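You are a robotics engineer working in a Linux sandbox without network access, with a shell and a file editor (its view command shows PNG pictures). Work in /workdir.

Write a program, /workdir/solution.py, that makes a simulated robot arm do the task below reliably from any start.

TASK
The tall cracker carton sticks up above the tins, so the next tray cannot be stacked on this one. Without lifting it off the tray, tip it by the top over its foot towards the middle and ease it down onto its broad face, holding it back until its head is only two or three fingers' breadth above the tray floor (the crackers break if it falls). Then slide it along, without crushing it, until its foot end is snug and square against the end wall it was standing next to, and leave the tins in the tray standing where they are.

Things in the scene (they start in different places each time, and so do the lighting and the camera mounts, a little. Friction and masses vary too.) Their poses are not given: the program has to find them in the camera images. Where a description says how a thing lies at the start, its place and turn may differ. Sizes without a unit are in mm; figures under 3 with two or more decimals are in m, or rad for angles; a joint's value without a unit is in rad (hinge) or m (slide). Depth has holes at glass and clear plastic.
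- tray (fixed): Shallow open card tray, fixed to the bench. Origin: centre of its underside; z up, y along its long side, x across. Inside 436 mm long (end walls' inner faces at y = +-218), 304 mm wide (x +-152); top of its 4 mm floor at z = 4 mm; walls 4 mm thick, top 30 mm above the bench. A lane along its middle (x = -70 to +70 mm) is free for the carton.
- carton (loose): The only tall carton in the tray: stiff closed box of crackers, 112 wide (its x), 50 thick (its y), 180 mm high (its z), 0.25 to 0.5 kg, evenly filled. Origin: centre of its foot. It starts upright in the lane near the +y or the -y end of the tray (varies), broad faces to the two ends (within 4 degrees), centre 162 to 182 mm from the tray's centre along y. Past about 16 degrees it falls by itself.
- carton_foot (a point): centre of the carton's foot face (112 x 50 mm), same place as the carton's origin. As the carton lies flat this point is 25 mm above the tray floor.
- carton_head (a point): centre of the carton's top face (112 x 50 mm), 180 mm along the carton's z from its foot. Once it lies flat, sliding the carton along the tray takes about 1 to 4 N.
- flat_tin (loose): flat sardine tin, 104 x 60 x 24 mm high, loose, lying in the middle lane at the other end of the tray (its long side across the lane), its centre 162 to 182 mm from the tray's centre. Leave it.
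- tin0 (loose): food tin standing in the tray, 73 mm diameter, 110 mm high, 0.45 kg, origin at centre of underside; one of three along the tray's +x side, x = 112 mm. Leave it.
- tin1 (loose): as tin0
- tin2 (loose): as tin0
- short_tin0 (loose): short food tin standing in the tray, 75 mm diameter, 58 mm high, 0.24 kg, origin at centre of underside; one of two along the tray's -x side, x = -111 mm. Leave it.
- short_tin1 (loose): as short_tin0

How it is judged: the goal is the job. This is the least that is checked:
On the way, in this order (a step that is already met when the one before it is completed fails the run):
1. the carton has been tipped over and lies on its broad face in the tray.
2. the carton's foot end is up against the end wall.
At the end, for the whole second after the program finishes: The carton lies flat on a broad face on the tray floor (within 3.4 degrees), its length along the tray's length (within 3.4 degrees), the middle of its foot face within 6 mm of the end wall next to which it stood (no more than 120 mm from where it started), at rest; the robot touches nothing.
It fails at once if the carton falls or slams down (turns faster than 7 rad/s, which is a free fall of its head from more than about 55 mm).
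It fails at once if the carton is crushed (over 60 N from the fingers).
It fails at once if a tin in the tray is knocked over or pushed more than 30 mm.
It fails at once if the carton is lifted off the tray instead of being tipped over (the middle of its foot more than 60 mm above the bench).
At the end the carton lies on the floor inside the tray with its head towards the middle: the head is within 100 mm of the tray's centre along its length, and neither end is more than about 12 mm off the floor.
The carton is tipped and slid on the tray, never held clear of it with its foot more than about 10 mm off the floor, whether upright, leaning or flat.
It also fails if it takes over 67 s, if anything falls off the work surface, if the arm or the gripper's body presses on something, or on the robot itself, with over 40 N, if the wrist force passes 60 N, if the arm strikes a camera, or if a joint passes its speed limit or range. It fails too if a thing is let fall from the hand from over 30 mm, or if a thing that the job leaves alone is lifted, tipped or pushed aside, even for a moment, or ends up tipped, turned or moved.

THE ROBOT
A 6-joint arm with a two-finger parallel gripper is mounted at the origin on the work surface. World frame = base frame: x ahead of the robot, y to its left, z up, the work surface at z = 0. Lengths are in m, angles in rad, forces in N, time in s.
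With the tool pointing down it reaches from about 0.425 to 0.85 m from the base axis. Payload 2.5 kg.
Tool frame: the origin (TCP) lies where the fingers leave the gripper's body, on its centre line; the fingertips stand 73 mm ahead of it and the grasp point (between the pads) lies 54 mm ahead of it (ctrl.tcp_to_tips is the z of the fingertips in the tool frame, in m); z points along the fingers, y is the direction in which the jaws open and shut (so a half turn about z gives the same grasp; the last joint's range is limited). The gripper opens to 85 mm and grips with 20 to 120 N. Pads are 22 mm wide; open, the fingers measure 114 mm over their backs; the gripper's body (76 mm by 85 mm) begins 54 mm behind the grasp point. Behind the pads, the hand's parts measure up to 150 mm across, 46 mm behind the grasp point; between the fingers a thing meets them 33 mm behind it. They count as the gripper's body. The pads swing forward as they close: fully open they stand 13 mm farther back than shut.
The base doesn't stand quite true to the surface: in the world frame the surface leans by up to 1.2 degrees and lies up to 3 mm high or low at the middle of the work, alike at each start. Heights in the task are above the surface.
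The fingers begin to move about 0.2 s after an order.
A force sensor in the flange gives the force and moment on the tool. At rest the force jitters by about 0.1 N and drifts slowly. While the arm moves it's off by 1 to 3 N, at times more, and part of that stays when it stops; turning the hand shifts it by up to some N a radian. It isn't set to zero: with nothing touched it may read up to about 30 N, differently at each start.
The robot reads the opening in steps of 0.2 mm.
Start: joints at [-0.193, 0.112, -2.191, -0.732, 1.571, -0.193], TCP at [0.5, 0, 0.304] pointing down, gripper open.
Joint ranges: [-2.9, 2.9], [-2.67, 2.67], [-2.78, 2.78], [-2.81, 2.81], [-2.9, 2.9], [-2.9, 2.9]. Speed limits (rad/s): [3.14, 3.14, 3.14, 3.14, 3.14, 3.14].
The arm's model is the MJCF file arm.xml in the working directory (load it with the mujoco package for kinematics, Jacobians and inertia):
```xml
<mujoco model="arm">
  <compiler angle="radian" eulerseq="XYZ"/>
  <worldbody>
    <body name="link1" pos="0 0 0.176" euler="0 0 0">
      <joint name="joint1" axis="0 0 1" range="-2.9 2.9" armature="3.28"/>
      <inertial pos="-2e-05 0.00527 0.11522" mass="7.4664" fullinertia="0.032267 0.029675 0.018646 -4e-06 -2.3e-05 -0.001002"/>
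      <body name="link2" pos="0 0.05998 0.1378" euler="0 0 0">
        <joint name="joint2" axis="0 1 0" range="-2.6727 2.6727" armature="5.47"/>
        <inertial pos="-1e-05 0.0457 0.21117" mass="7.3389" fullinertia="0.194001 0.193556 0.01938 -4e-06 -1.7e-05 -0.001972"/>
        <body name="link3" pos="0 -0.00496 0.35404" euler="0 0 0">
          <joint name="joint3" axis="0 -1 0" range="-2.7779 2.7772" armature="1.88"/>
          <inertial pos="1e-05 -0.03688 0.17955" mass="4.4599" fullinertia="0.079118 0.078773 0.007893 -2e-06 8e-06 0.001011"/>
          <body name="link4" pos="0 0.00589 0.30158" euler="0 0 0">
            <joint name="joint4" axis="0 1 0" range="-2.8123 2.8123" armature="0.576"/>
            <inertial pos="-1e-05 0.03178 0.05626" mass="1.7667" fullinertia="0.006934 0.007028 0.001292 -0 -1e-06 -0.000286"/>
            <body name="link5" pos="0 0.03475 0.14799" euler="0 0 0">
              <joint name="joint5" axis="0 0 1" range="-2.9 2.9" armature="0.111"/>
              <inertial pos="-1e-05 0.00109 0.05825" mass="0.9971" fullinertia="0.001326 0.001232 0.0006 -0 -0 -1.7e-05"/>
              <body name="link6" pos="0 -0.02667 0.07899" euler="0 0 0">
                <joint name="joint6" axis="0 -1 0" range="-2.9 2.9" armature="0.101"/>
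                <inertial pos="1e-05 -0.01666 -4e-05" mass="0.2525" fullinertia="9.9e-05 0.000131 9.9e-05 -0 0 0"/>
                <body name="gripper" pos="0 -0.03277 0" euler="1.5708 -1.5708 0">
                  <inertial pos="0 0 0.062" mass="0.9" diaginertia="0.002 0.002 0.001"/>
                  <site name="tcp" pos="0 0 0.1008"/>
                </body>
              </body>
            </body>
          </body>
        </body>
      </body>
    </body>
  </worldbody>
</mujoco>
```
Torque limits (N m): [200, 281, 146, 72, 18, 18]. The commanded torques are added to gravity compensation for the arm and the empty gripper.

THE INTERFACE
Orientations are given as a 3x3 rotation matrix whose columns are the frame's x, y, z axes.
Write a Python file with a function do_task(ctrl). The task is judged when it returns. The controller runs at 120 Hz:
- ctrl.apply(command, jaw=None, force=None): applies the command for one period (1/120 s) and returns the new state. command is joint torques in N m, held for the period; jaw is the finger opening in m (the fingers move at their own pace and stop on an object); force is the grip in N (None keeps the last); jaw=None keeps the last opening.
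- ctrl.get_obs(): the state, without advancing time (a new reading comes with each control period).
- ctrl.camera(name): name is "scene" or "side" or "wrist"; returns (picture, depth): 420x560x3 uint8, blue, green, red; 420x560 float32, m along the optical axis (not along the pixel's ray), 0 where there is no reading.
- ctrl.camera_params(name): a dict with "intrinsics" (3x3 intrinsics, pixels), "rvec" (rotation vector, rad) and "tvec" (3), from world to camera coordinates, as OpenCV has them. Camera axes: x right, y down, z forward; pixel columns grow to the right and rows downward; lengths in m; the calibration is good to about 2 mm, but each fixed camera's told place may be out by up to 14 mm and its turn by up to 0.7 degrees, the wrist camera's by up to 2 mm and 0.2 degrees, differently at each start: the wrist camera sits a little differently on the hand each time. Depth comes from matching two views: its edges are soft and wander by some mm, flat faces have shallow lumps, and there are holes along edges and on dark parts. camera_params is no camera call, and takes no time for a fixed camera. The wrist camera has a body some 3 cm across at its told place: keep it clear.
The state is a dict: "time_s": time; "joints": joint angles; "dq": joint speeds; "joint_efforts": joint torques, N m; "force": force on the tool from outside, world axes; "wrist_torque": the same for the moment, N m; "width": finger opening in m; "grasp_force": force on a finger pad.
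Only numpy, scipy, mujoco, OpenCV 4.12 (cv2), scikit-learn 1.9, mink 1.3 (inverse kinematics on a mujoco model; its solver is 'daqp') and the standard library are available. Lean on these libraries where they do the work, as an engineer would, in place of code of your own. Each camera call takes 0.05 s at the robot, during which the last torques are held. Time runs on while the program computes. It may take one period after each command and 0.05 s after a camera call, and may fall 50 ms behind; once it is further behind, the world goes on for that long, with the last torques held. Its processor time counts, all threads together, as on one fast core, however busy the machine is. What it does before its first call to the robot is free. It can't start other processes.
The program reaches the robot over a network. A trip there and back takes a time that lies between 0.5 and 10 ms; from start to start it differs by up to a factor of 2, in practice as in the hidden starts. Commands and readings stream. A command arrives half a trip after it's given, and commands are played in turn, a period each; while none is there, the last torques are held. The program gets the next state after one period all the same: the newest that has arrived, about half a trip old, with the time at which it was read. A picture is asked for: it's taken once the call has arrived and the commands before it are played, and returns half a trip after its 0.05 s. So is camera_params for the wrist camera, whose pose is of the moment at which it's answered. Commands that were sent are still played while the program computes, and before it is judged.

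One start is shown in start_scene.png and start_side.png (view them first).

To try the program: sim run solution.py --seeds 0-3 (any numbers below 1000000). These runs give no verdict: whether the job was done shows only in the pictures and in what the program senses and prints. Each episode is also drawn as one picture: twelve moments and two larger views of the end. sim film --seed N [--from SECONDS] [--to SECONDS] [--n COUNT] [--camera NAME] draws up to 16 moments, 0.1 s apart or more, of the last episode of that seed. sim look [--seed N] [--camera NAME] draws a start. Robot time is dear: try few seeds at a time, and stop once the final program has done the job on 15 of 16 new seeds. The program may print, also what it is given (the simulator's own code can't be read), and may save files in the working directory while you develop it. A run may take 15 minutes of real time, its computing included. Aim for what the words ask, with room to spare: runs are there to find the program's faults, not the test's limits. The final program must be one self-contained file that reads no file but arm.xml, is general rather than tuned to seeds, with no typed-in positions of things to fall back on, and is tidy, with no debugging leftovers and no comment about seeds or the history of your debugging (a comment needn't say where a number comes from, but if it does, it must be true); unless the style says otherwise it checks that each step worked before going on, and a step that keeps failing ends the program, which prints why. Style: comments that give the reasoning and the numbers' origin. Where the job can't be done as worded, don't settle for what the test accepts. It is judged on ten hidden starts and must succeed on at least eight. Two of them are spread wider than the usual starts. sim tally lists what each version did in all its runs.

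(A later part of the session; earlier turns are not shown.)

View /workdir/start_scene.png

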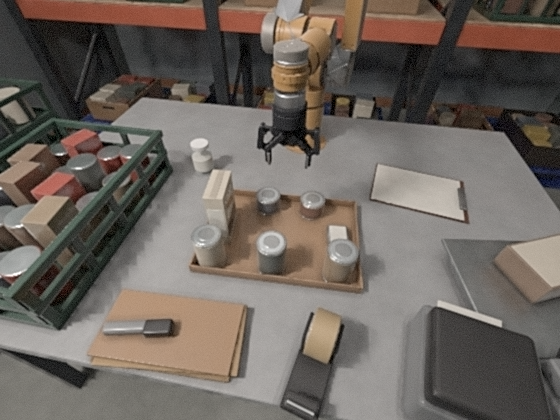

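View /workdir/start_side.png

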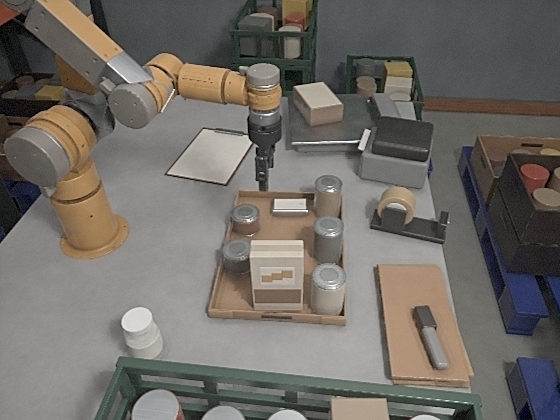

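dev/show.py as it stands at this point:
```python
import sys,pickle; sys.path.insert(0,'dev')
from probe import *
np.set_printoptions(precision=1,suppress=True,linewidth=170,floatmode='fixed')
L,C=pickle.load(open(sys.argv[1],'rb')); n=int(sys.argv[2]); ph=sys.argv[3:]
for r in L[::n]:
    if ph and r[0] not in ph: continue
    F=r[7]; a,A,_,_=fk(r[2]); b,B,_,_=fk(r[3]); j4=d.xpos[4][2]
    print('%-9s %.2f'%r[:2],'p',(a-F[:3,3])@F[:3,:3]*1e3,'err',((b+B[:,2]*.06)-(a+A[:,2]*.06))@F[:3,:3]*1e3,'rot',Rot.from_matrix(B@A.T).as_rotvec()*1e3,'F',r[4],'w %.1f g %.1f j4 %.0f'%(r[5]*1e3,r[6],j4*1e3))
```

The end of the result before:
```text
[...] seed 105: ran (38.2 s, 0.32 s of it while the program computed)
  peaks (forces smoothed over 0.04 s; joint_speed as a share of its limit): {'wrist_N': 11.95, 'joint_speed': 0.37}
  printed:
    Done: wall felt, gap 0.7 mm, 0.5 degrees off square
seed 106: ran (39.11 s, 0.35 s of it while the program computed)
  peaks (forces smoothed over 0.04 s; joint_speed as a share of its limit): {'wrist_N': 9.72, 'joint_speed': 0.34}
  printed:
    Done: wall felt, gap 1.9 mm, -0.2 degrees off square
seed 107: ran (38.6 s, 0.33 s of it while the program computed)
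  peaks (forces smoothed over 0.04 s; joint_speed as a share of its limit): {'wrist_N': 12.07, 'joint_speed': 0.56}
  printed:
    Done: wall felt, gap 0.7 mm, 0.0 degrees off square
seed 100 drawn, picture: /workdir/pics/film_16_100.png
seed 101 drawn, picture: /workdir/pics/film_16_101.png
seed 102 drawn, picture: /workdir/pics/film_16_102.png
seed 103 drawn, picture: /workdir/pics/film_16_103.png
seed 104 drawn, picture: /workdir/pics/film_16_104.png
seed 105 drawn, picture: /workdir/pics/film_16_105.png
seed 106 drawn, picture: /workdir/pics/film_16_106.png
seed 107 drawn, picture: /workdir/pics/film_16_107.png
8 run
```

```bash
cd /workdir; sim run solution.py --seeds 108-115; sim tally; python -c "
import cv2,numpy as np,glob
for k,rg in enumerate((range(100,108),range(108,116))):
  I=[cv2.resize(cv2.imread(glob.glob(f'pics/film_*_{s}.png')[0])[675:],None,fx=.75,fy=.75,interpolation=cv2.INTER_AREA) for s in rg]
  cv2.imwrite(f'dev/end{k}.png',np.vstack([np.hstack(I[i:i+2]) for i in range(0,8,2)]))"
```

View /workdir/dev/end0.png

View /workdir/dev/end1.png

```text
seed 108: ran (38.53 s, 0.34 s of it while the program computed)
  peaks (forces smoothed over 0.04 s; joint_speed as a share of its limit): {'wrist_N': 12.64, 'joint_speed': 0.36}
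  printed:
    Done: wall felt, gap -0.1 mm, 0.0 degrees off square
seed 109: ran (51.6 s, 0.42 s of it while the program computed)
  peaks (forces smoothed over 0.04 s; joint_speed as a share of its limit): {'wrist_N': 12.69, 'joint_speed': 0.39}
  printed:
    Stopped: the carton is not snug against the wall: wall not felt, gap 2.7 mm, 0.0 degrees off square
seed 110: ran (51.0 s, 0.41 s of it while the program computed)
  peaks (forces smoothed over 0.04 s; joint_speed as a share of its limit): {'wrist_N': 10.27, 'joint_speed': 0.34}
  printed:
    Done: wall felt, gap 1.7 mm, -0.2 degrees off square
seed 111: ran (39.16 s, 0.35 s of it while the program computed)
  peaks (forces smoothed over 0.04 s; joint_speed as a share of its limit): {'wrist_N': 10.43, 'joint_speed': 0.36}
  printed:
    Done: wall felt, gap 2.7 mm, -0.2 degrees off square
seed 112: ran (46.53 s, 0.4 s of it while the program computed)
  peaks (forces smoothed over 0.04 s; joint_speed as a share of its limit): {'wrist_N': 11.99, 'joint_speed': 0.38}
  printed:
    Stopped: the carton is not snug against the wall: wall not felt, gap 37.9 mm, 0.0 degrees off square
seed 113: ran (38.62 s, 0.32 s of it while the program computed)
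  peaks (forces smoothed over 0.04 s; joint_speed as a share of its limit): {'wrist_N': 12.49, 'joint_speed': 0.57}
  printed:
    Done: wall felt, gap 1.4 mm, 0.2 degrees off square
seed 114: ran (39.0 s, 0.33 s of it while the program computed)
  peaks (forces smoothed over 0.04 s; joint_speed as a share of its limit): {'wrist_N': 10.45, 'joint_speed': 0.35}
  printed:
    Done: wall felt, gap 1.3 mm, -0.2 degrees off square
seed 115: ran (38.28 s, 0.31 s of it while the program computed)
  peaks (forces smoothed over 0.04 s; joint_speed as a share of its limit): {'wrist_N': 13.02, 'joint_speed': 0.56}
  printed:
    Done: wall felt, gap 1.6 mm, 0.0 degrees off square
seed 108 drawn, picture: /workdir/pics/film_24_108.png
seed 109 drawn, picture: /workdir/pics/film_24_109.png
seed 110 drawn, picture: /workdir/pics/film_24_110.png
seed 111 drawn, picture: /workdir/pics/film_24_111.png
seed 112 drawn, picture: /workdir/pics/film_24_112.png
seed 113 drawn, picture: /workdir/pics/film_24_113.png
seed 114 drawn, picture: /workdir/pics/film_24_114.png
seed 115 drawn, picture: /workdir/pics/film_24_115.png
8 run
version 1, dev/probe.py: 2 runs, on seeds 1-2; peak wrist force 2 N, highest fall 0 mm, largest shift of a thing to be left alone 0 mm
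version 2, dev/dbg.py: 1 runs, on seeds 1; peak wrist force 13 N, highest fall 0 mm, largest shift of a thing to be left alone 0 mm
version 3, dev/dbg.py: 5 runs, on seeds 2-6; peak wrist force 12 N, highest fall 0 mm, largest shift of a thing to be left alone 0 mm
version 4, solution.py as it stands: 16 runs, on seeds 100-115; peak wrist force 13 N, highest fall 0 mm, largest shift of a thing to be left alone 0 mm
```

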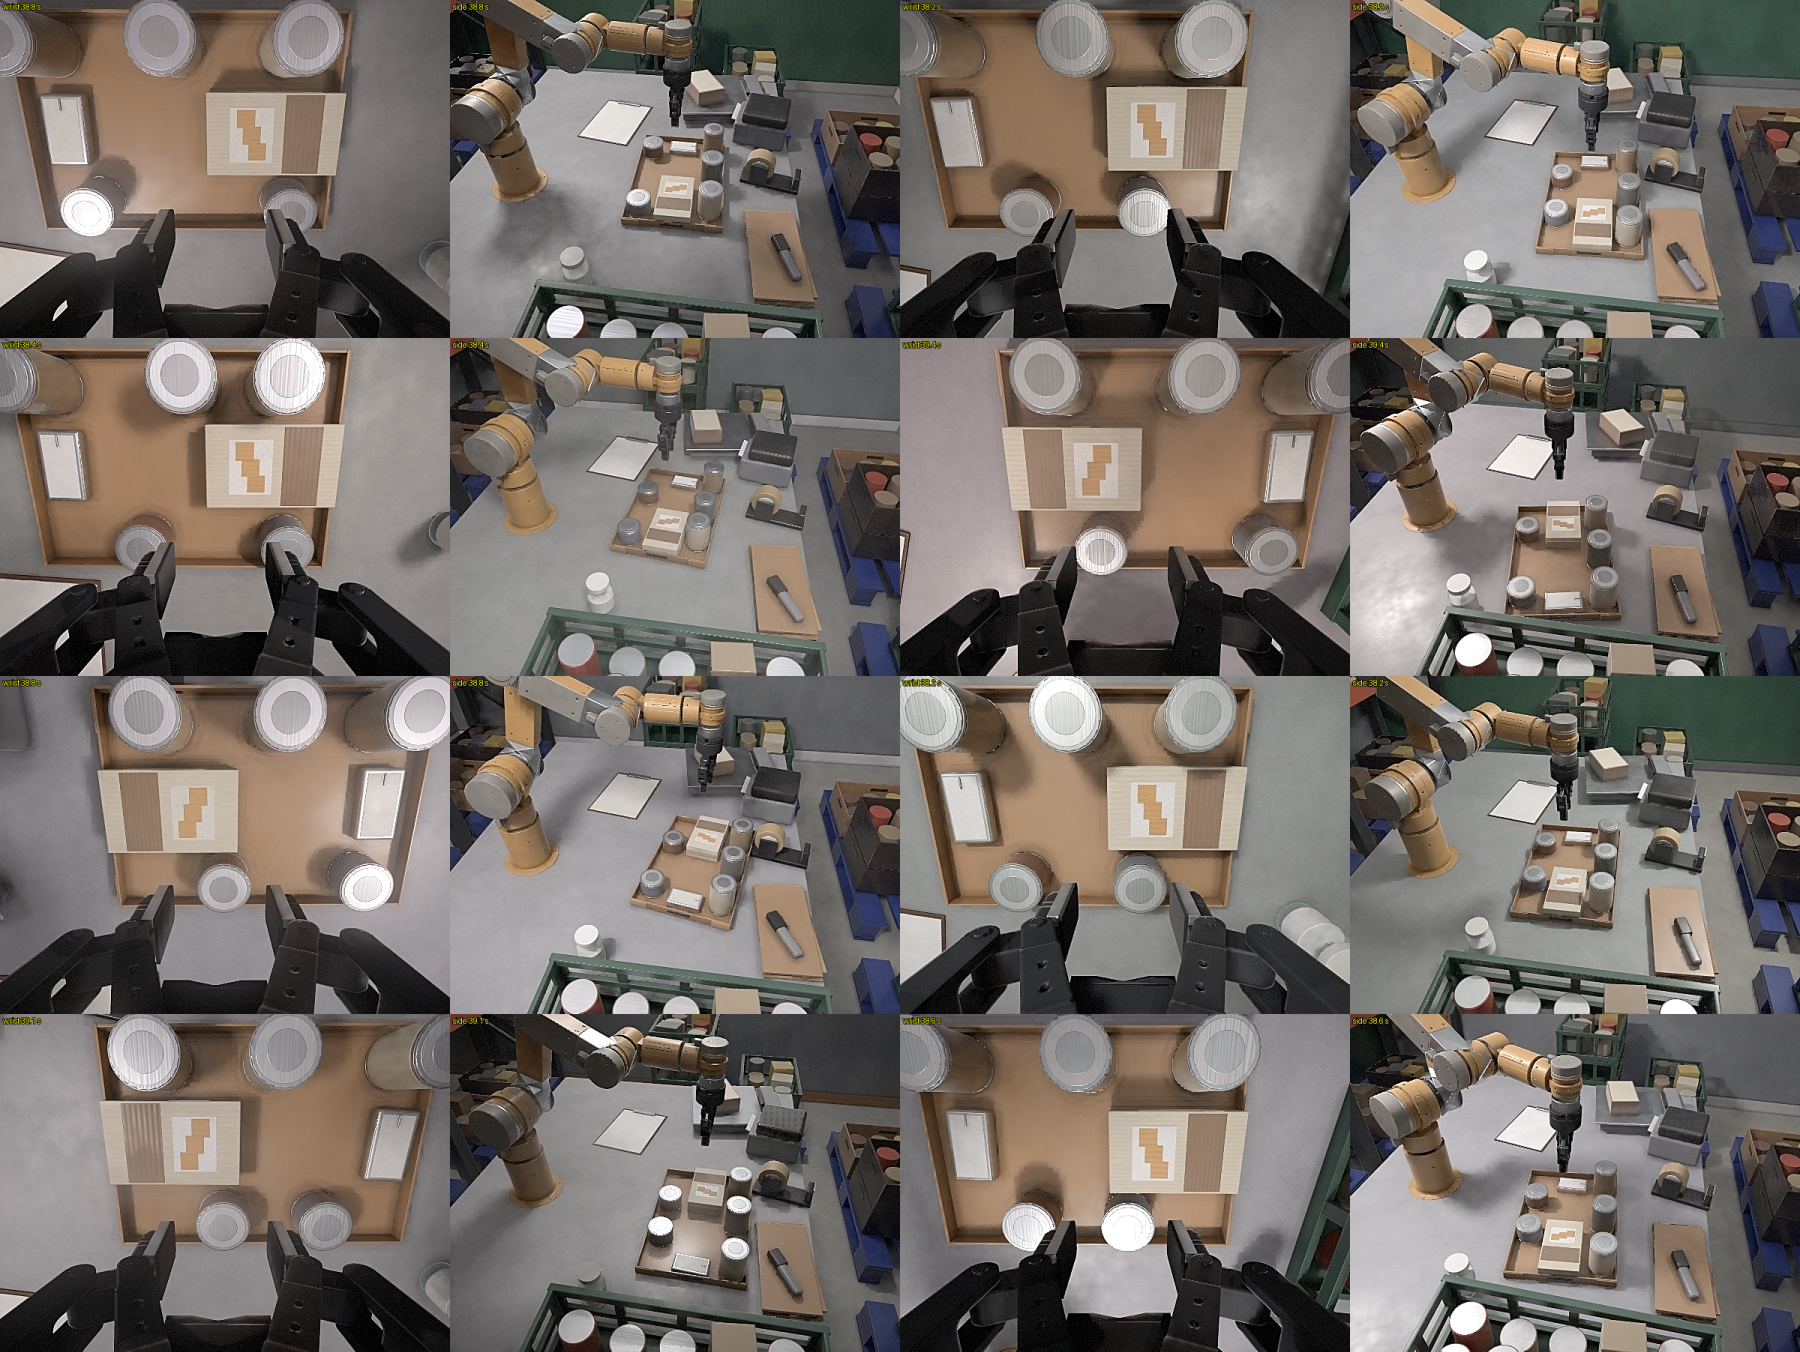

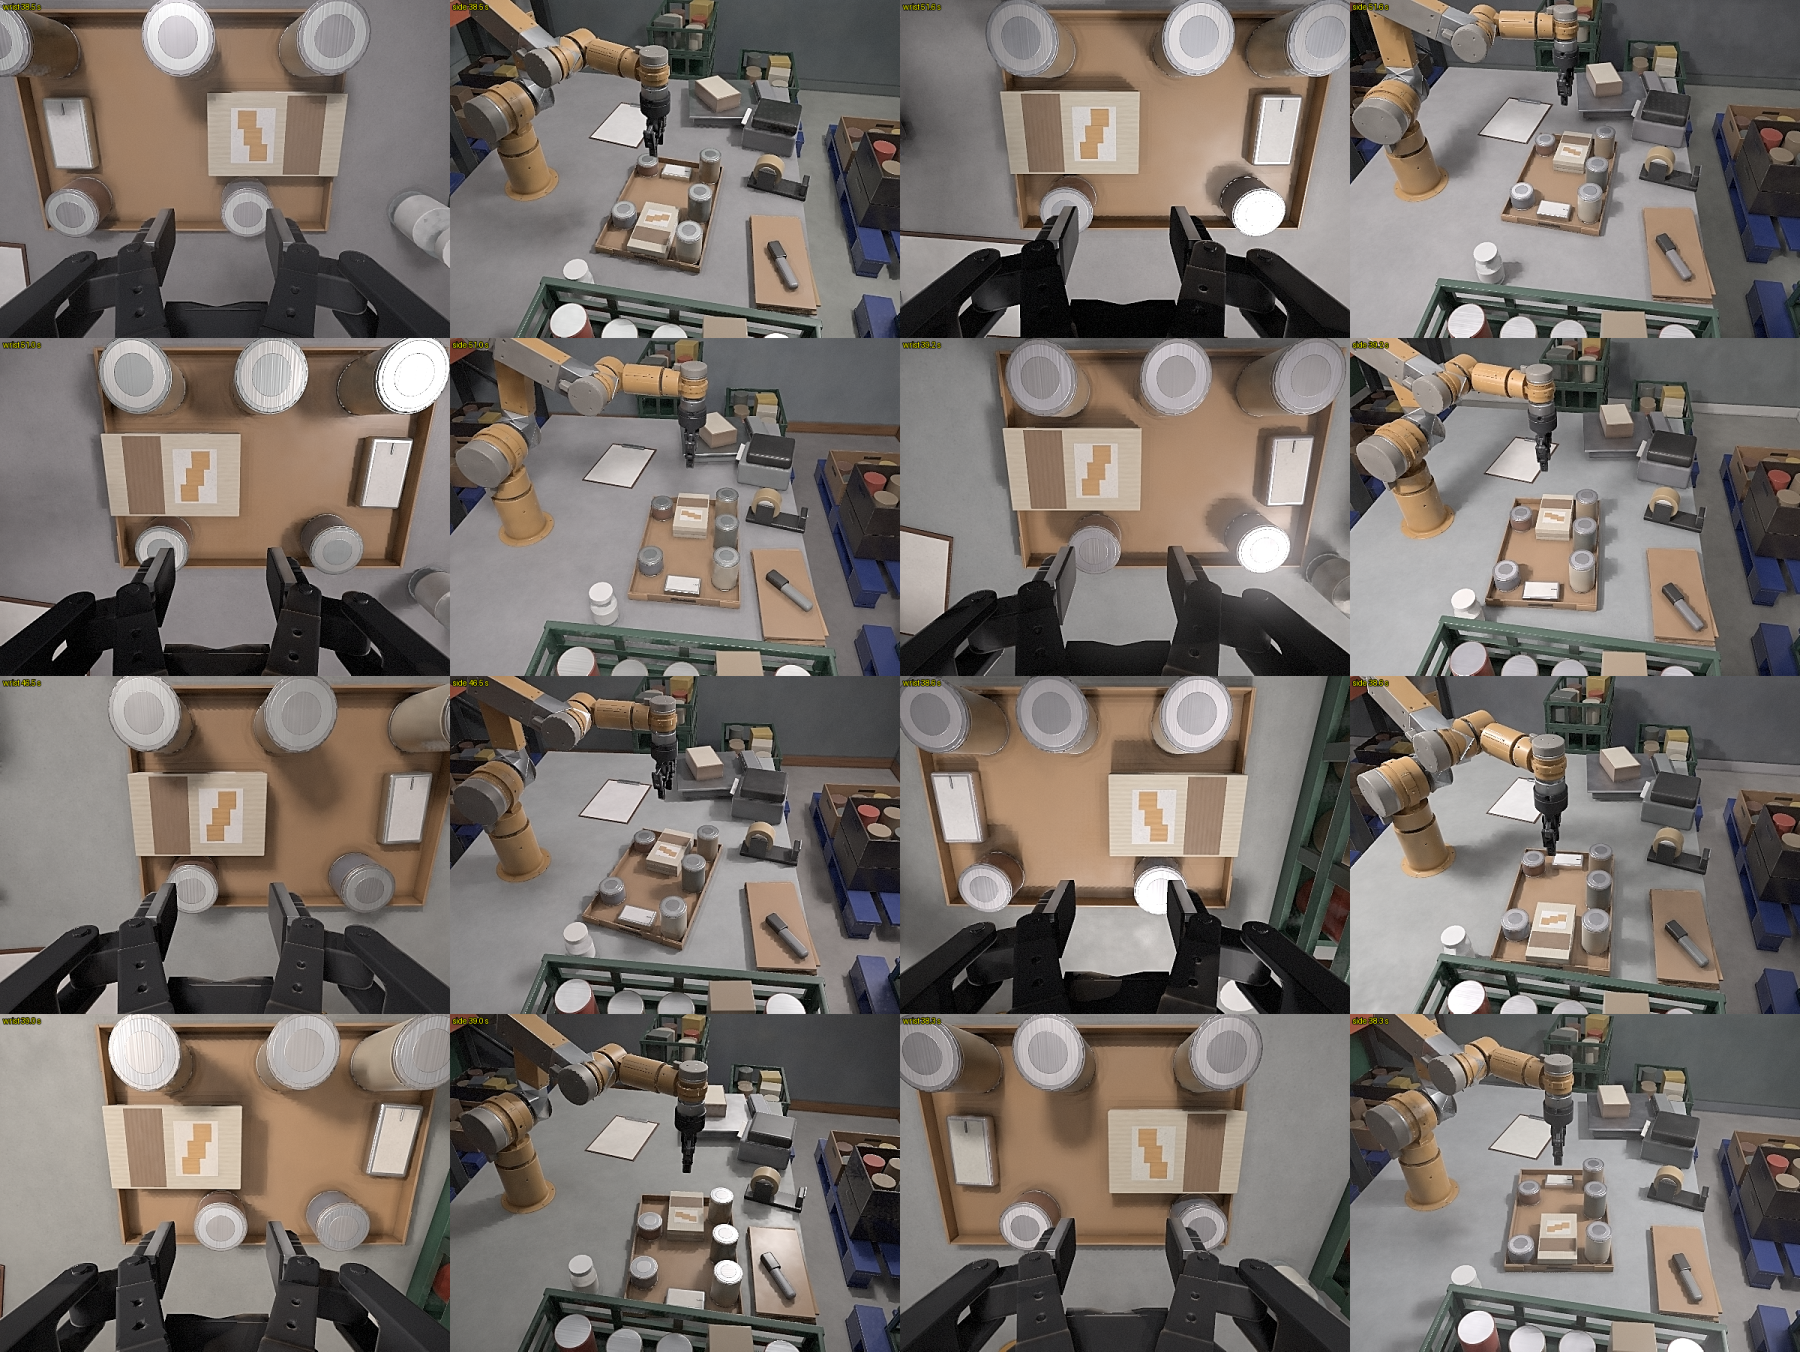

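```bash
cd /workdir; cat solution.py dev/tail.py > dev/dbg.py; for s in 109 112; do sim run dev/dbg.py --seeds $s | tee dev/out; python dev/show.py $(grep -o 'dev/log.*pkl' dev/out) 15 slide | awk '$0 ~ / 85\.4\]/' | head -48; done
```

```text
seed 109: ran (51.68 s, 0.5 s of it while the program computed)
  peaks (forces smoothed over 0.04 s; joint_speed as a share of its limit): {'wrist_N': 12.69, 'joint_speed': 0.39}
  printed:
    survey 4.2 [ 0.0022  0.1657 -0.0087]
    tray [0.504  0.0685 0.0092] [-4.92  0.39 -0.65]
    inspect 23.9 [0.002  0.0514 0.0044]
    slide 35.0 0.0
    inspect 38.0 [0.0027 0.1251 0.    ]
    slide 47.3 0.0
    inspect 50.2 [0.0027 0.1253 0.    ]
    Stopped: the carton is not snug against the wall: wall not felt, gap 2.7 mm, 0.0 degrees off square
    dev/log_220734491.pkl
seed 109 drawn, picture: /workdir/pics/film_25_109.png
1 run
slide     28.12 p [ -4.0 -61.6  85.4] err [0.2 0.1 0.3] rot [-0.5 -0.7 -1.1] F [0.4 0.0 0.1] w 50.0 g 0.0 j4 257
slide     28.24 p [ -4.0 -61.6  85.4] err [ 0.2 -0.0  0.3] rot [-0.5 -0.8 -1.4] F [ 0.4 -0.0  0.1] w 50.0 g 0.0 j4 257
slide     28.37 p [ -4.0 -61.5  85.4] err [ 0.2 -0.1  0.3] rot [-0.5 -0.8 -1.4] F [-0.2  0.0  0.1] w 50.0 g 0.0 j4 257
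slide     28.49 p [ -4.0 -61.2  85.4] err [ 0.2 -0.4  0.3] rot [-0.5 -0.8 -1.5] F [-0.1  0.0  0.2] w 50.0 g 0.0 j4 257
slide     28.62 p [ -4.0 -60.3  85.4] err [ 0.2 -0.9  0.3] rot [-0.6 -0.8 -0.6] F [-0.5 -0.2 -0.0] w 50.0 g 0.0 j4 257
slide     28.74 p [ -4.0 -58.6  85.4] err [-0.0 -0.5  0.3] rot [-0.5 -0.6  3.7] F [-0.3 -0.6  0.0] w 50.0 g 0.0 j4 257
slide     28.87 p [ -4.0 -56.0  85.4] err [-0.1 -0.2  0.1] rot [-0.3  0.3  4.3] F [-0.1 -0.7 -0.1] w 50.0 g 0.0 j4 257
slide     28.99 p [ -4.0 -52.3  85.4] err [ 0.0 -0.1  0.1] rot [-0.4  0.3  1.7] F [-0.7 -0.9 -0.5] w 50.0 g 0.0 j4 257
slide     29.12 p [ -4.0 -47.8  85.4] err [ 0.1 -0.1  0.2] rot [-0.5 -0.0  0.4] F [-0.3 -1.1 -0.0] w 50.0 g 0.0 j4 257
slide     29.24 p [ -4.0 -42.3  85.4] err [ 0.1 -1.2  0.1] rot [-4.2  0.2 -0.5] F [-0.7 -2.7 -0.1] w 50.0 g 1.3 j4 256
slide     29.37 p [ -4.0 -36.2  85.4] err [ 0.1 -1.2  0.1] rot [-4.7  0.0 -0.5] F [-0.5 -2.6  0.1] w 50.0 g 1.3 j4 256
slide     29.49 p [ -4.0 -29.6  85.4] err [ 0.1 -1.1  0.1] rot [-4.9 -0.1 -0.3] F [ 0.2 -3.3  0.9] w 50.0 g 1.4 j4 256
slide     29.62 p [ -4.0 -22.6  85.4] err [ 0.2 -1.1  0.1] rot [-5.1 -0.2 -0.1] F [-0.7 -3.6  1.3] w 50.0 g 1.5 j4 256
slide     29.74 p [ -4.0 -15.6  85.4] err [ 0.2 -1.2  0.1] rot [-5.3 -0.2 -0.1] F [-0.3 -4.1  1.9] w 50.0 g 1.7 j4 256
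slide     29.87 p [-4.0 -8.7 85.4] err [ 0.2 -1.2  0.1] rot [-5.5 -0.3 -0.0] F [-0.2 -4.9  2.7] w 50.0 g 1.8 j4 256
slide     29.99 p [-4.0 -2.2 85.4] err [ 0.2 -1.2  0.2] rot [-5.8 -0.3 -0.0] F [-0.8 -4.4  3.0] w 50.0 g 2.0 j4 256
slide     30.12 p [-4.0  3.7 85.4] err [ 0.2 -1.3  0.2] rot [-6.0 -0.4 -0.1] F [-0.1 -5.0  3.4] w 50.0 g 2.1 j4 256
slide     30.24 p [-4.0  8.8 85.4] err [ 0.2 -1.3  0.2] rot [-6.1 -0.5 -0.1] F [-0.1 -5.1  4.0] w 50.0 g 2.2 j4 256
slide     30.37 p [-4.0 13.1 85.4] err [ 0.2 -1.3  0.2] rot [-6.3 -0.4 -0.0] F [-0.5 -5.1  4.5] w 50.0 g 2.2 j4 256
slide     30.49 p [-4.0 16.4 85.4] err [ 0.2 -1.4  0.2] rot [-6.4 -0.4 -0.1] F [-0.3 -5.0  4.9] w 50.0 g 2.3 j4 256
slide     30.62 p [-4.0 18.7 85.4] err [ 0.2 -1.4  0.2] rot [-6.3 -0.3 -0.1] F [-0.3 -4.9  5.0] w 50.0 g 2.3 j4 256
slide     30.74 p [-4.0 20.2 85.4] err [ 0.2 -1.3  0.2] rot [-6.3 -0.3 -0.1] F [-0.1 -4.8  4.1] w 50.0 g 2.2 j4 256
slide     30.87 p [-4.0 20.8 85.4] err [ 0.1 -1.3  0.2] rot [-6.1 -0.3 -0.1] F [ 0.1 -4.6  3.3] w 50.0 g 2.0 j4 256
slide     30.99 p [-4.0 21.0 85.4] err [ 0.0 -1.4  0.2] rot [-6.0 -0.3  0.0] F [ 0.2 -4.1  3.1] w 50.0 g 1.9 j4 256
slide     31.12 p [-4.0 21.0 85.4] err [ 0.1 -1.4  0.2] rot [-6.1 -0.3 -0.0] F [ 0.3 -4.3  3.0] w 50.0 g 1.9 j4 256
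slide     31.24 p [-4.0 21.0 85.4] err [ 0.1 -1.5  0.2] rot [-6.0 -0.3  0.0] F [ 0.3 -4.2  3.3] w 50.0 g 1.9 j4 256
slide     31.37 p [-4.0 21.2 85.4] err [ 0.1 -1.6  0.2] rot [-6.1 -0.3  0.0] F [ 0.0 -4.3  3.1] w 50.0 g 1.9 j4 256
slide     31.49 p [-4.0 21.4 85.4] err [ 0.2 -1.4  0.2] rot [-5.8 -0.5  0.7] F [-0.1 -4.0  2.4] w 50.0 g 1.7 j4 256
slide     31.62 p [-4.0 21.8 85.4] err [ 0.2 -1.3  0.2] rot [-5.8 -0.4  1.1] F [-0.4 -3.8  1.9] w 50.0 g 1.7 j4 256
slide     31.74 p [-4.0 22.3 85.4] err [ 0.2 -1.3  0.2] rot [-6.0 -0.1  0.4] F [-0.7 -4.3  2.6] w 50.0 g 1.9 j4 256
slide     31.87 p [-4.0 22.9 85.4] err [ 0.3 -1.3  0.2] rot [-6.0 -0.1  0.1] F [-0.7 -4.6  2.8] w 50.0 g 1.9 j4 256
slide     31.99 p [-4.0 23.7 85.4] err [ 0.2 -1.3  0.2] rot [-6.0 -0.0 -0.3] F [-0.8 -4.4  2.8] w 50.0 g 1.9 j4 256
slide     32.12 p [-4.0 24.5 85.4] err [ 0.2 -1.2  0.2] rot [-6.0 -0.1 -0.5] F [-0.3 -4.2  2.4] w 50.0 g 1.8 j4 256
slide     32.24 p [-4.0 25.5 85.4] err [ 0.2 -1.3  0.2] rot [-6.0 -0.0 -0.5] F [-0.2 -4.0  2.4] w 50.0 g 1.9 j4 256
slide     32.37 p [-4.0 26.6 85.4] err [ 0.2 -1.3  0.2] rot [-6.1 -0.4 -0.1] F [-0.3 -4.3  2.9] w 50.0 g 1.9 j4 256
slide     32.49 p [-4.0 27.6 85.4] err [ 0.2 -1.3  0.2] rot [-6.2 -0.4 -0.0] F [-0.4 -4.3  3.0] w 50.0 g 1.9 j4 256
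slide     32.62 p [-4.0 28.7 85.4] err [ 0.2 -1.3  0.2] rot [-6.2 -0.4 -0.0] F [-0.6 -4.6  2.9] w 50.0 g 2.0 j4 256
slide     32.74 p [-4.0 29.8 85.4] err [ 0.2 -1.3  0.2] rot [-6.2 -0.4  0.0] F [-0.2 -4.3  3.3] w 50.0 g 2.0 j4 256
slide     32.87 p [-4.0 30.8 85.4] err [ 0.2 -1.7  0.2] rot [-7.4 -0.4 -0.1] F [-0.5 -5.8  4.1] w 50.0 g 3.1 j4 256
slide     32.99 p [-4.0 31.8 85.4] err [ 0.3 -2.7  0.2] rot [-11.0  -0.4   0.0] F [-1.5 -7.5  5.3] w 50.0 g 3.7 j4 256
slide     33.12 p [-4.0 32.6 85.4] err [ 0.3 -3.5  0.3] rot [-14.6  -0.4   0.1] F [-2.5 -8.3  5.9] w 50.0 g 4.2 j4 256
slide     33.24 p [-4.0 33.3 85.4] err [ 0.4 -4.3  0.3] rot [-17.7  -0.5   0.3] F [-2.8 -9.3  6.3] w 50.0 g 4.6 j4 256
slide     33.37 p [-4.0 33.9 85.4] err [ 0.5 -4.8  0.3] rot [-20.2  -0.5   0.4] F [ -3.5 -10.0   6.6] w 50.0 g 4.9 j4 256
slide     33.49 p [-4.0 33.9 85.4] err [ 0.5 -4.9  0.3] rot [-20.2  -0.6   0.4] F [-3.3 -9.7  6.5] w 50.0 g 4.7 j4 256
slide     33.62 p [-4.0 33.9 85.4] err [ 0.5 -4.9  0.3] rot [-20.2  -0.6   0.4] F [-3.4 -9.6  6.6] w 50.0 g 4.7 j4 256
slide     33.74 p [-4.0 33.7 85.4] err [ 0.5 -4.7  0.3] rot [-20.2  -0.6   0.4] F [-3.3 -9.7  6.6] w 50.0 g 4.7 j4 256
slide     33.87 p [-4.0 32.1 85.4] err [ 0.5 -3.2  0.1] rot [-17.2  -0.1  -1.0] F [-2.3 -5.6  4.2] w 50.0 g 1.8 j4 256
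slide     33.99 p [-4.0 29.1 85.4] err [-0.3 -0.5 -0.7] rot [-5.8  3.1 -3.4] F [-0.1 -0.3 -0.0] w 50.0 g 0.0 j4 256
seed 112: ran (46.59 s, 0.47 s of it while the program computed)
  peaks (forces smoothed over 0.04 s; joint_speed as a share of its limit): {'wrist_N': 11.99, 'joint_speed': 0.38}
  printed:
    survey 4.0 [-0.0059  0.1357 -0.0393]
    tray [ 0.5015 -0.0173  0.0057] [-13.74   0.31  -0.61]
    inspect 23.8 [-0.0064  0.0208  0.0087]
    slide 32.5 0.0
    inspect 35.4 [-0.0062  0.0906  0.0044]
    slide 42.2 0.0
    inspect 45.1 [-0.0064  0.0901  0.    ]
    Stopped: the carton is not snug against the wall: wall not felt, gap 37.9 mm, 0.0 degrees off square
    dev/log_220768008.pkl
seed 112 drawn, picture: /workdir/pics/film_26_112.png
1 run
slide     27.96 p [ -5.6 -92.2  85.4] err [0.1 0.1 0.2] rot [-0.5 -0.5 -1.1] F [-0.5  0.1 -0.1] w 50.0 g 0.0 j4 254
slide     28.08 p [ -5.6 -92.2  85.4] err [0.2 0.1 0.3] rot [-0.5 -0.6 -1.1] F [-0.2 -0.0  0.1] w 50.0 g 0.0 j4 254
slide     28.21 p [ -5.6 -92.2  85.4] err [0.2 0.0 0.3] rot [-0.5 -0.7 -1.3] F [-0.2  0.1 -0.0] w 50.0 g 0.0 j4 254
slide     28.33 p [ -5.6 -92.2  85.4] err [ 0.2 -0.1  0.3] rot [-0.5 -0.7 -1.4] F [-0.2  0.0  0.2] w 50.0 g 0.0 j4 254
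slide     28.46 p [ -5.6 -92.0  85.4] err [ 0.2 -0.3  0.3] rot [-0.5 -0.7 -1.4] F [-0.1  0.1  0.2] w 50.0 g 0.0 j4 254
slide     28.58 p [ -5.6 -91.5  85.4] err [ 0.2 -0.8  0.3] rot [-0.6 -0.7 -1.3] F [-0.1 -0.1 -0.1] w 50.0 g 0.0 j4 254
slide     28.71 p [ -5.6 -90.5  85.4] err [ 0.2 -0.6  0.3] rot [-0.6 -0.7  1.2] F [-0.3  0.2 -0.1] w 50.0 g 0.0 j4 254
slide     28.83 p [ -5.6 -88.8  85.4] err [ 0.1 -0.3  0.4] rot [-0.5 -0.7  4.8] F [-0.4 -0.1 -0.0] w 50.0 g 0.0 j4 254
slide     28.96 p [ -5.6 -86.5  85.4] err [ 0.0 -0.1  0.4] rot [-0.6 -0.8  3.2] F [-0.1  0.1  0.1] w 50.0 g 0.0 j4 254
slide     29.08 p [ -5.6 -83.5  85.4] err [-0.3 -0.1  0.1] rot [-0.2  0.3  1.0] F [ 0.1 -0.1 -0.0] w 50.0 g 0.0 j4 254
slide     29.21 p [ -5.6 -79.7  85.4] err [-0.2 -0.1  0.0] rot [-0.1  0.7  0.2] F [ 0.1  0.1 -0.6] w 50.0 g 0.0 j4 254
slide     29.33 p [ -5.6 -75.3  85.4] err [-0.0 -0.9 -0.1] rot [-2.5  1.4 -0.1] F [-0.4 -2.1  0.3] w 50.0 g 0.9 j4 253
slide     29.46 p [ -5.6 -70.2  85.4] err [-0.0 -0.7 -0.1] rot [-2.6  1.2 -0.2] F [-0.4 -2.1 -0.0] w 50.0 g 0.8 j4 253
slide     29.58 p [ -5.6 -64.5  85.4] err [-0.1 -0.6 -0.1] rot [-2.6  1.2 -0.2] F [ 0.2 -2.3  0.0] w 50.0 g 0.8 j4 253
slide     29.71 p [ -5.6 -58.3  85.4] err [-0.1 -0.6 -0.1] rot [-2.6  1.2 -0.0] F [ 0.3 -2.0 -0.5] w 50.0 g 0.8 j4 253
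slide     29.83 p [ -5.6 -51.8  85.4] err [-0.1 -0.6 -0.0] rot [-2.7  1.2  0.1] F [-0.2 -1.8 -0.8] w 50.0 g 0.8 j4 253
slide     29.96 p [ -5.6 -45.0  85.4] err [-0.1 -0.6 -0.0] rot [-2.7  1.1  0.2] F [-0.0 -1.8 -0.5] w 50.0 g 0.7 j4 253
slide     30.08 p [ -5.6 -38.0  85.4] err [-0.1 -0.6 -0.0] rot [-2.7  1.1  0.2] F [ 0.2 -1.5 -0.7] w 50.0 g 0.7 j4 253
slide     30.21 p [ -5.6 -30.9  85.4] err [-0.0 -0.6 -0.0] rot [-3.0  0.9  0.1] F [-0.0 -1.7 -0.5] w 50.0 g 0.7 j4 253
slide     30.33 p [ -5.6 -24.0  85.4] err [ 0.0 -0.7 -0.0] rot [-3.1  0.7  0.0] F [-0.1 -2.1 -0.5] w 50.0 g 0.8 j4 253
slide     30.46 p [ -5.6 -17.2  85.4] err [ 0.0 -0.7 -0.0] rot [-3.2  0.7  0.0] F [-0.2 -1.8 -0.1] w 50.0 g 0.8 j4 253
slide     30.58 p [ -5.6 -10.8  85.4] err [-0.0 -0.7 -0.0] rot [-3.3  0.8  0.0] F [-0.3 -2.0 -0.3] w 50.0 g 0.8 j4 253
slide     30.71 p [-5.6 -4.8 85.4] err [ 0.0 -2.8  0.1] rot [-10.2   2.5  -0.5] F [-1.1 -7.0  1.0] w 50.0 g 4.9 j4 253
slide     30.83 p [-5.6 -2.9 85.4] err [ 0.1 -5.0  0.2] rot [-21.5   4.8   0.5] F [-1.4 -8.2  2.4] w 50.0 g 3.3 j4 253
slide     30.96 p [-5.6 -2.9 85.4] err [ 0.1 -5.0  0.2] rot [-21.8   4.8   0.5] F [-1.2 -7.4  2.3] w 50.0 g 3.6 j4 253
slide     31.08 p [-5.6 -2.9 85.4] err [ 0.1 -4.9  0.2] rot [-21.8   4.8   0.6] F [-1.2 -7.4  2.5] w 50.0 g 3.6 j4 253
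slide     31.21 p [-5.6 -3.7 85.4] err [ 0.1 -4.2  0.1] rot [-20.6   4.7   0.1] F [-1.6 -6.0  2.5] w 50.0 g 2.5 j4 253
slide     31.33 p [-5.6 -6.1 85.4] err [-0.1 -1.7 -0.1] rot [-10.5   3.4  -2.0] F [-0.3 -1.6  1.1] w 50.0 g 0.3 j4 253
slide     31.46 p [-5.6 -9.4 85.4] err [-0.3 -0.0 -0.3] rot [-1.1  1.8 -2.1] F [-0.6  0.1 -0.4] w 50.0 g 0.0 j4 253
slide     31.58 p [ -5.6 -12.0  85.4] err [-0.1 -0.2 -0.2] rot [ 0.0  0.7 -0.9] F [-0.1  0.4 -0.1] w 50.0 g 0.0 j4 253
slide     31.71 p [ -5.6 -12.9  85.4] err [-0.0 -0.1 -0.1] rot [ 0.1  0.4 -0.2] F [-0.3  0.2 -0.4] w 50.0 g 0.0 j4 253
slide     39.58 p [ -5.8 -22.4  85.4] err [0.3 0.1 0.4] rot [-0.3 -1.0 -0.8] F [-0.1 -0.0  0.2] w 50.0 g 0.0 j4 253
slide     39.71 p [ -5.8 -22.4  85.4] err [0.2 0.1 0.3] rot [-0.3 -0.9 -0.8] F [-0.0  0.1  0.1] w 50.0 g 0.0 j4 253
slide     39.83 p [ -5.8 -22.4  85.4] err [0.2 0.1 0.3] rot [-0.3 -0.8 -0.9] F [ 0.0 -0.0  0.0] w 50.0 g 0.0 j4 253
slide     39.96 p [ -5.8 -21.9  85.4] err [ 0.2 -0.3  0.3] rot [-0.3 -0.8 -0.9] F [-0.1  0.1 -0.3] w 50.0 g 0.0 j4 253
slide     40.08 p [ -5.8 -20.1  85.4] err [ 0.1 -0.9  0.3] rot [-0.3 -0.7  1.5] F [ 0.2 -0.7 -0.6] w 50.0 g 0.0 j4 253
slide     40.21 p [ -5.8 -16.5  85.4] err [ 0.0 -0.5  0.2] rot [-0.2  0.0  2.9] F [ 0.4 -0.3 -0.6] w 50.0 g 0.0 j4 253
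slide     40.33 p [ -5.8 -11.2  85.4] err [ 0.1 -0.2  0.2] rot [-0.3 -0.1  1.4] F [ 0.2 -0.7 -0.7] w 50.0 g 0.0 j4 253
slide     40.46 p [-5.8 -4.6 85.4] err [ 0.1 -3.5  0.3] rot [-11.5   2.5  -0.3] F [-2.7 -9.0  2.4] w 50.0 g 5.4 j4 253
slide     40.58 p [-5.8 -3.7 85.4] err [ 0.2 -4.7  0.4] rot [-21.1   4.3   1.0] F [-1.7 -6.9  2.4] w 50.0 g 3.1 j4 253
slide     40.71 p [-5.8 -3.7 85.4] err [ 0.2 -4.7  0.4] rot [-21.4   4.3   1.1] F [-1.7 -6.6  3.0] w 50.0 g 3.4 j4 253
slide     40.83 p [-5.8 -3.8 85.4] err [ 0.2 -4.6  0.4] rot [-21.4   4.3   1.1] F [-2.1 -6.7  4.3] w 50.0 g 3.4 j4 253
slide     40.96 p [-5.8 -4.9 85.4] err [ 0.2 -3.5  0.3] rot [-18.6   4.0  -0.1] F [-1.5 -4.4  2.7] w 50.0 g 1.8 j4 253
slide     41.08 p [-5.8 -7.6 85.4] err [-0.3 -0.9 -0.3] rot [-6.4  3.3 -3.1] F [ 0.3 -0.5 -0.1] w 50.0 g 0.0 j4 253
slide     41.21 p [ -5.8 -10.9  85.4] err [-0.3 -0.0 -0.3] rot [-0.4  1.6 -2.7] F [ 0.2 -0.1 -1.0] w 50.0 g 0.0 j4 253
slide     41.33 p [ -5.8 -13.1  85.4] err [-0.1 -0.2 -0.1] rot [ 0.0  0.5 -0.9] F [ 0.3  0.2 -0.9] w 50.0 g 0.0 j4 253
slide     41.46 p [ -5.8 -13.7  85.4] err [-0.0 -0.1 -0.0] rot [ 0.1  0.4 -0.2] F [ 0.1  0.1 -1.1] w 50.0 g 0.0 j4 253
```

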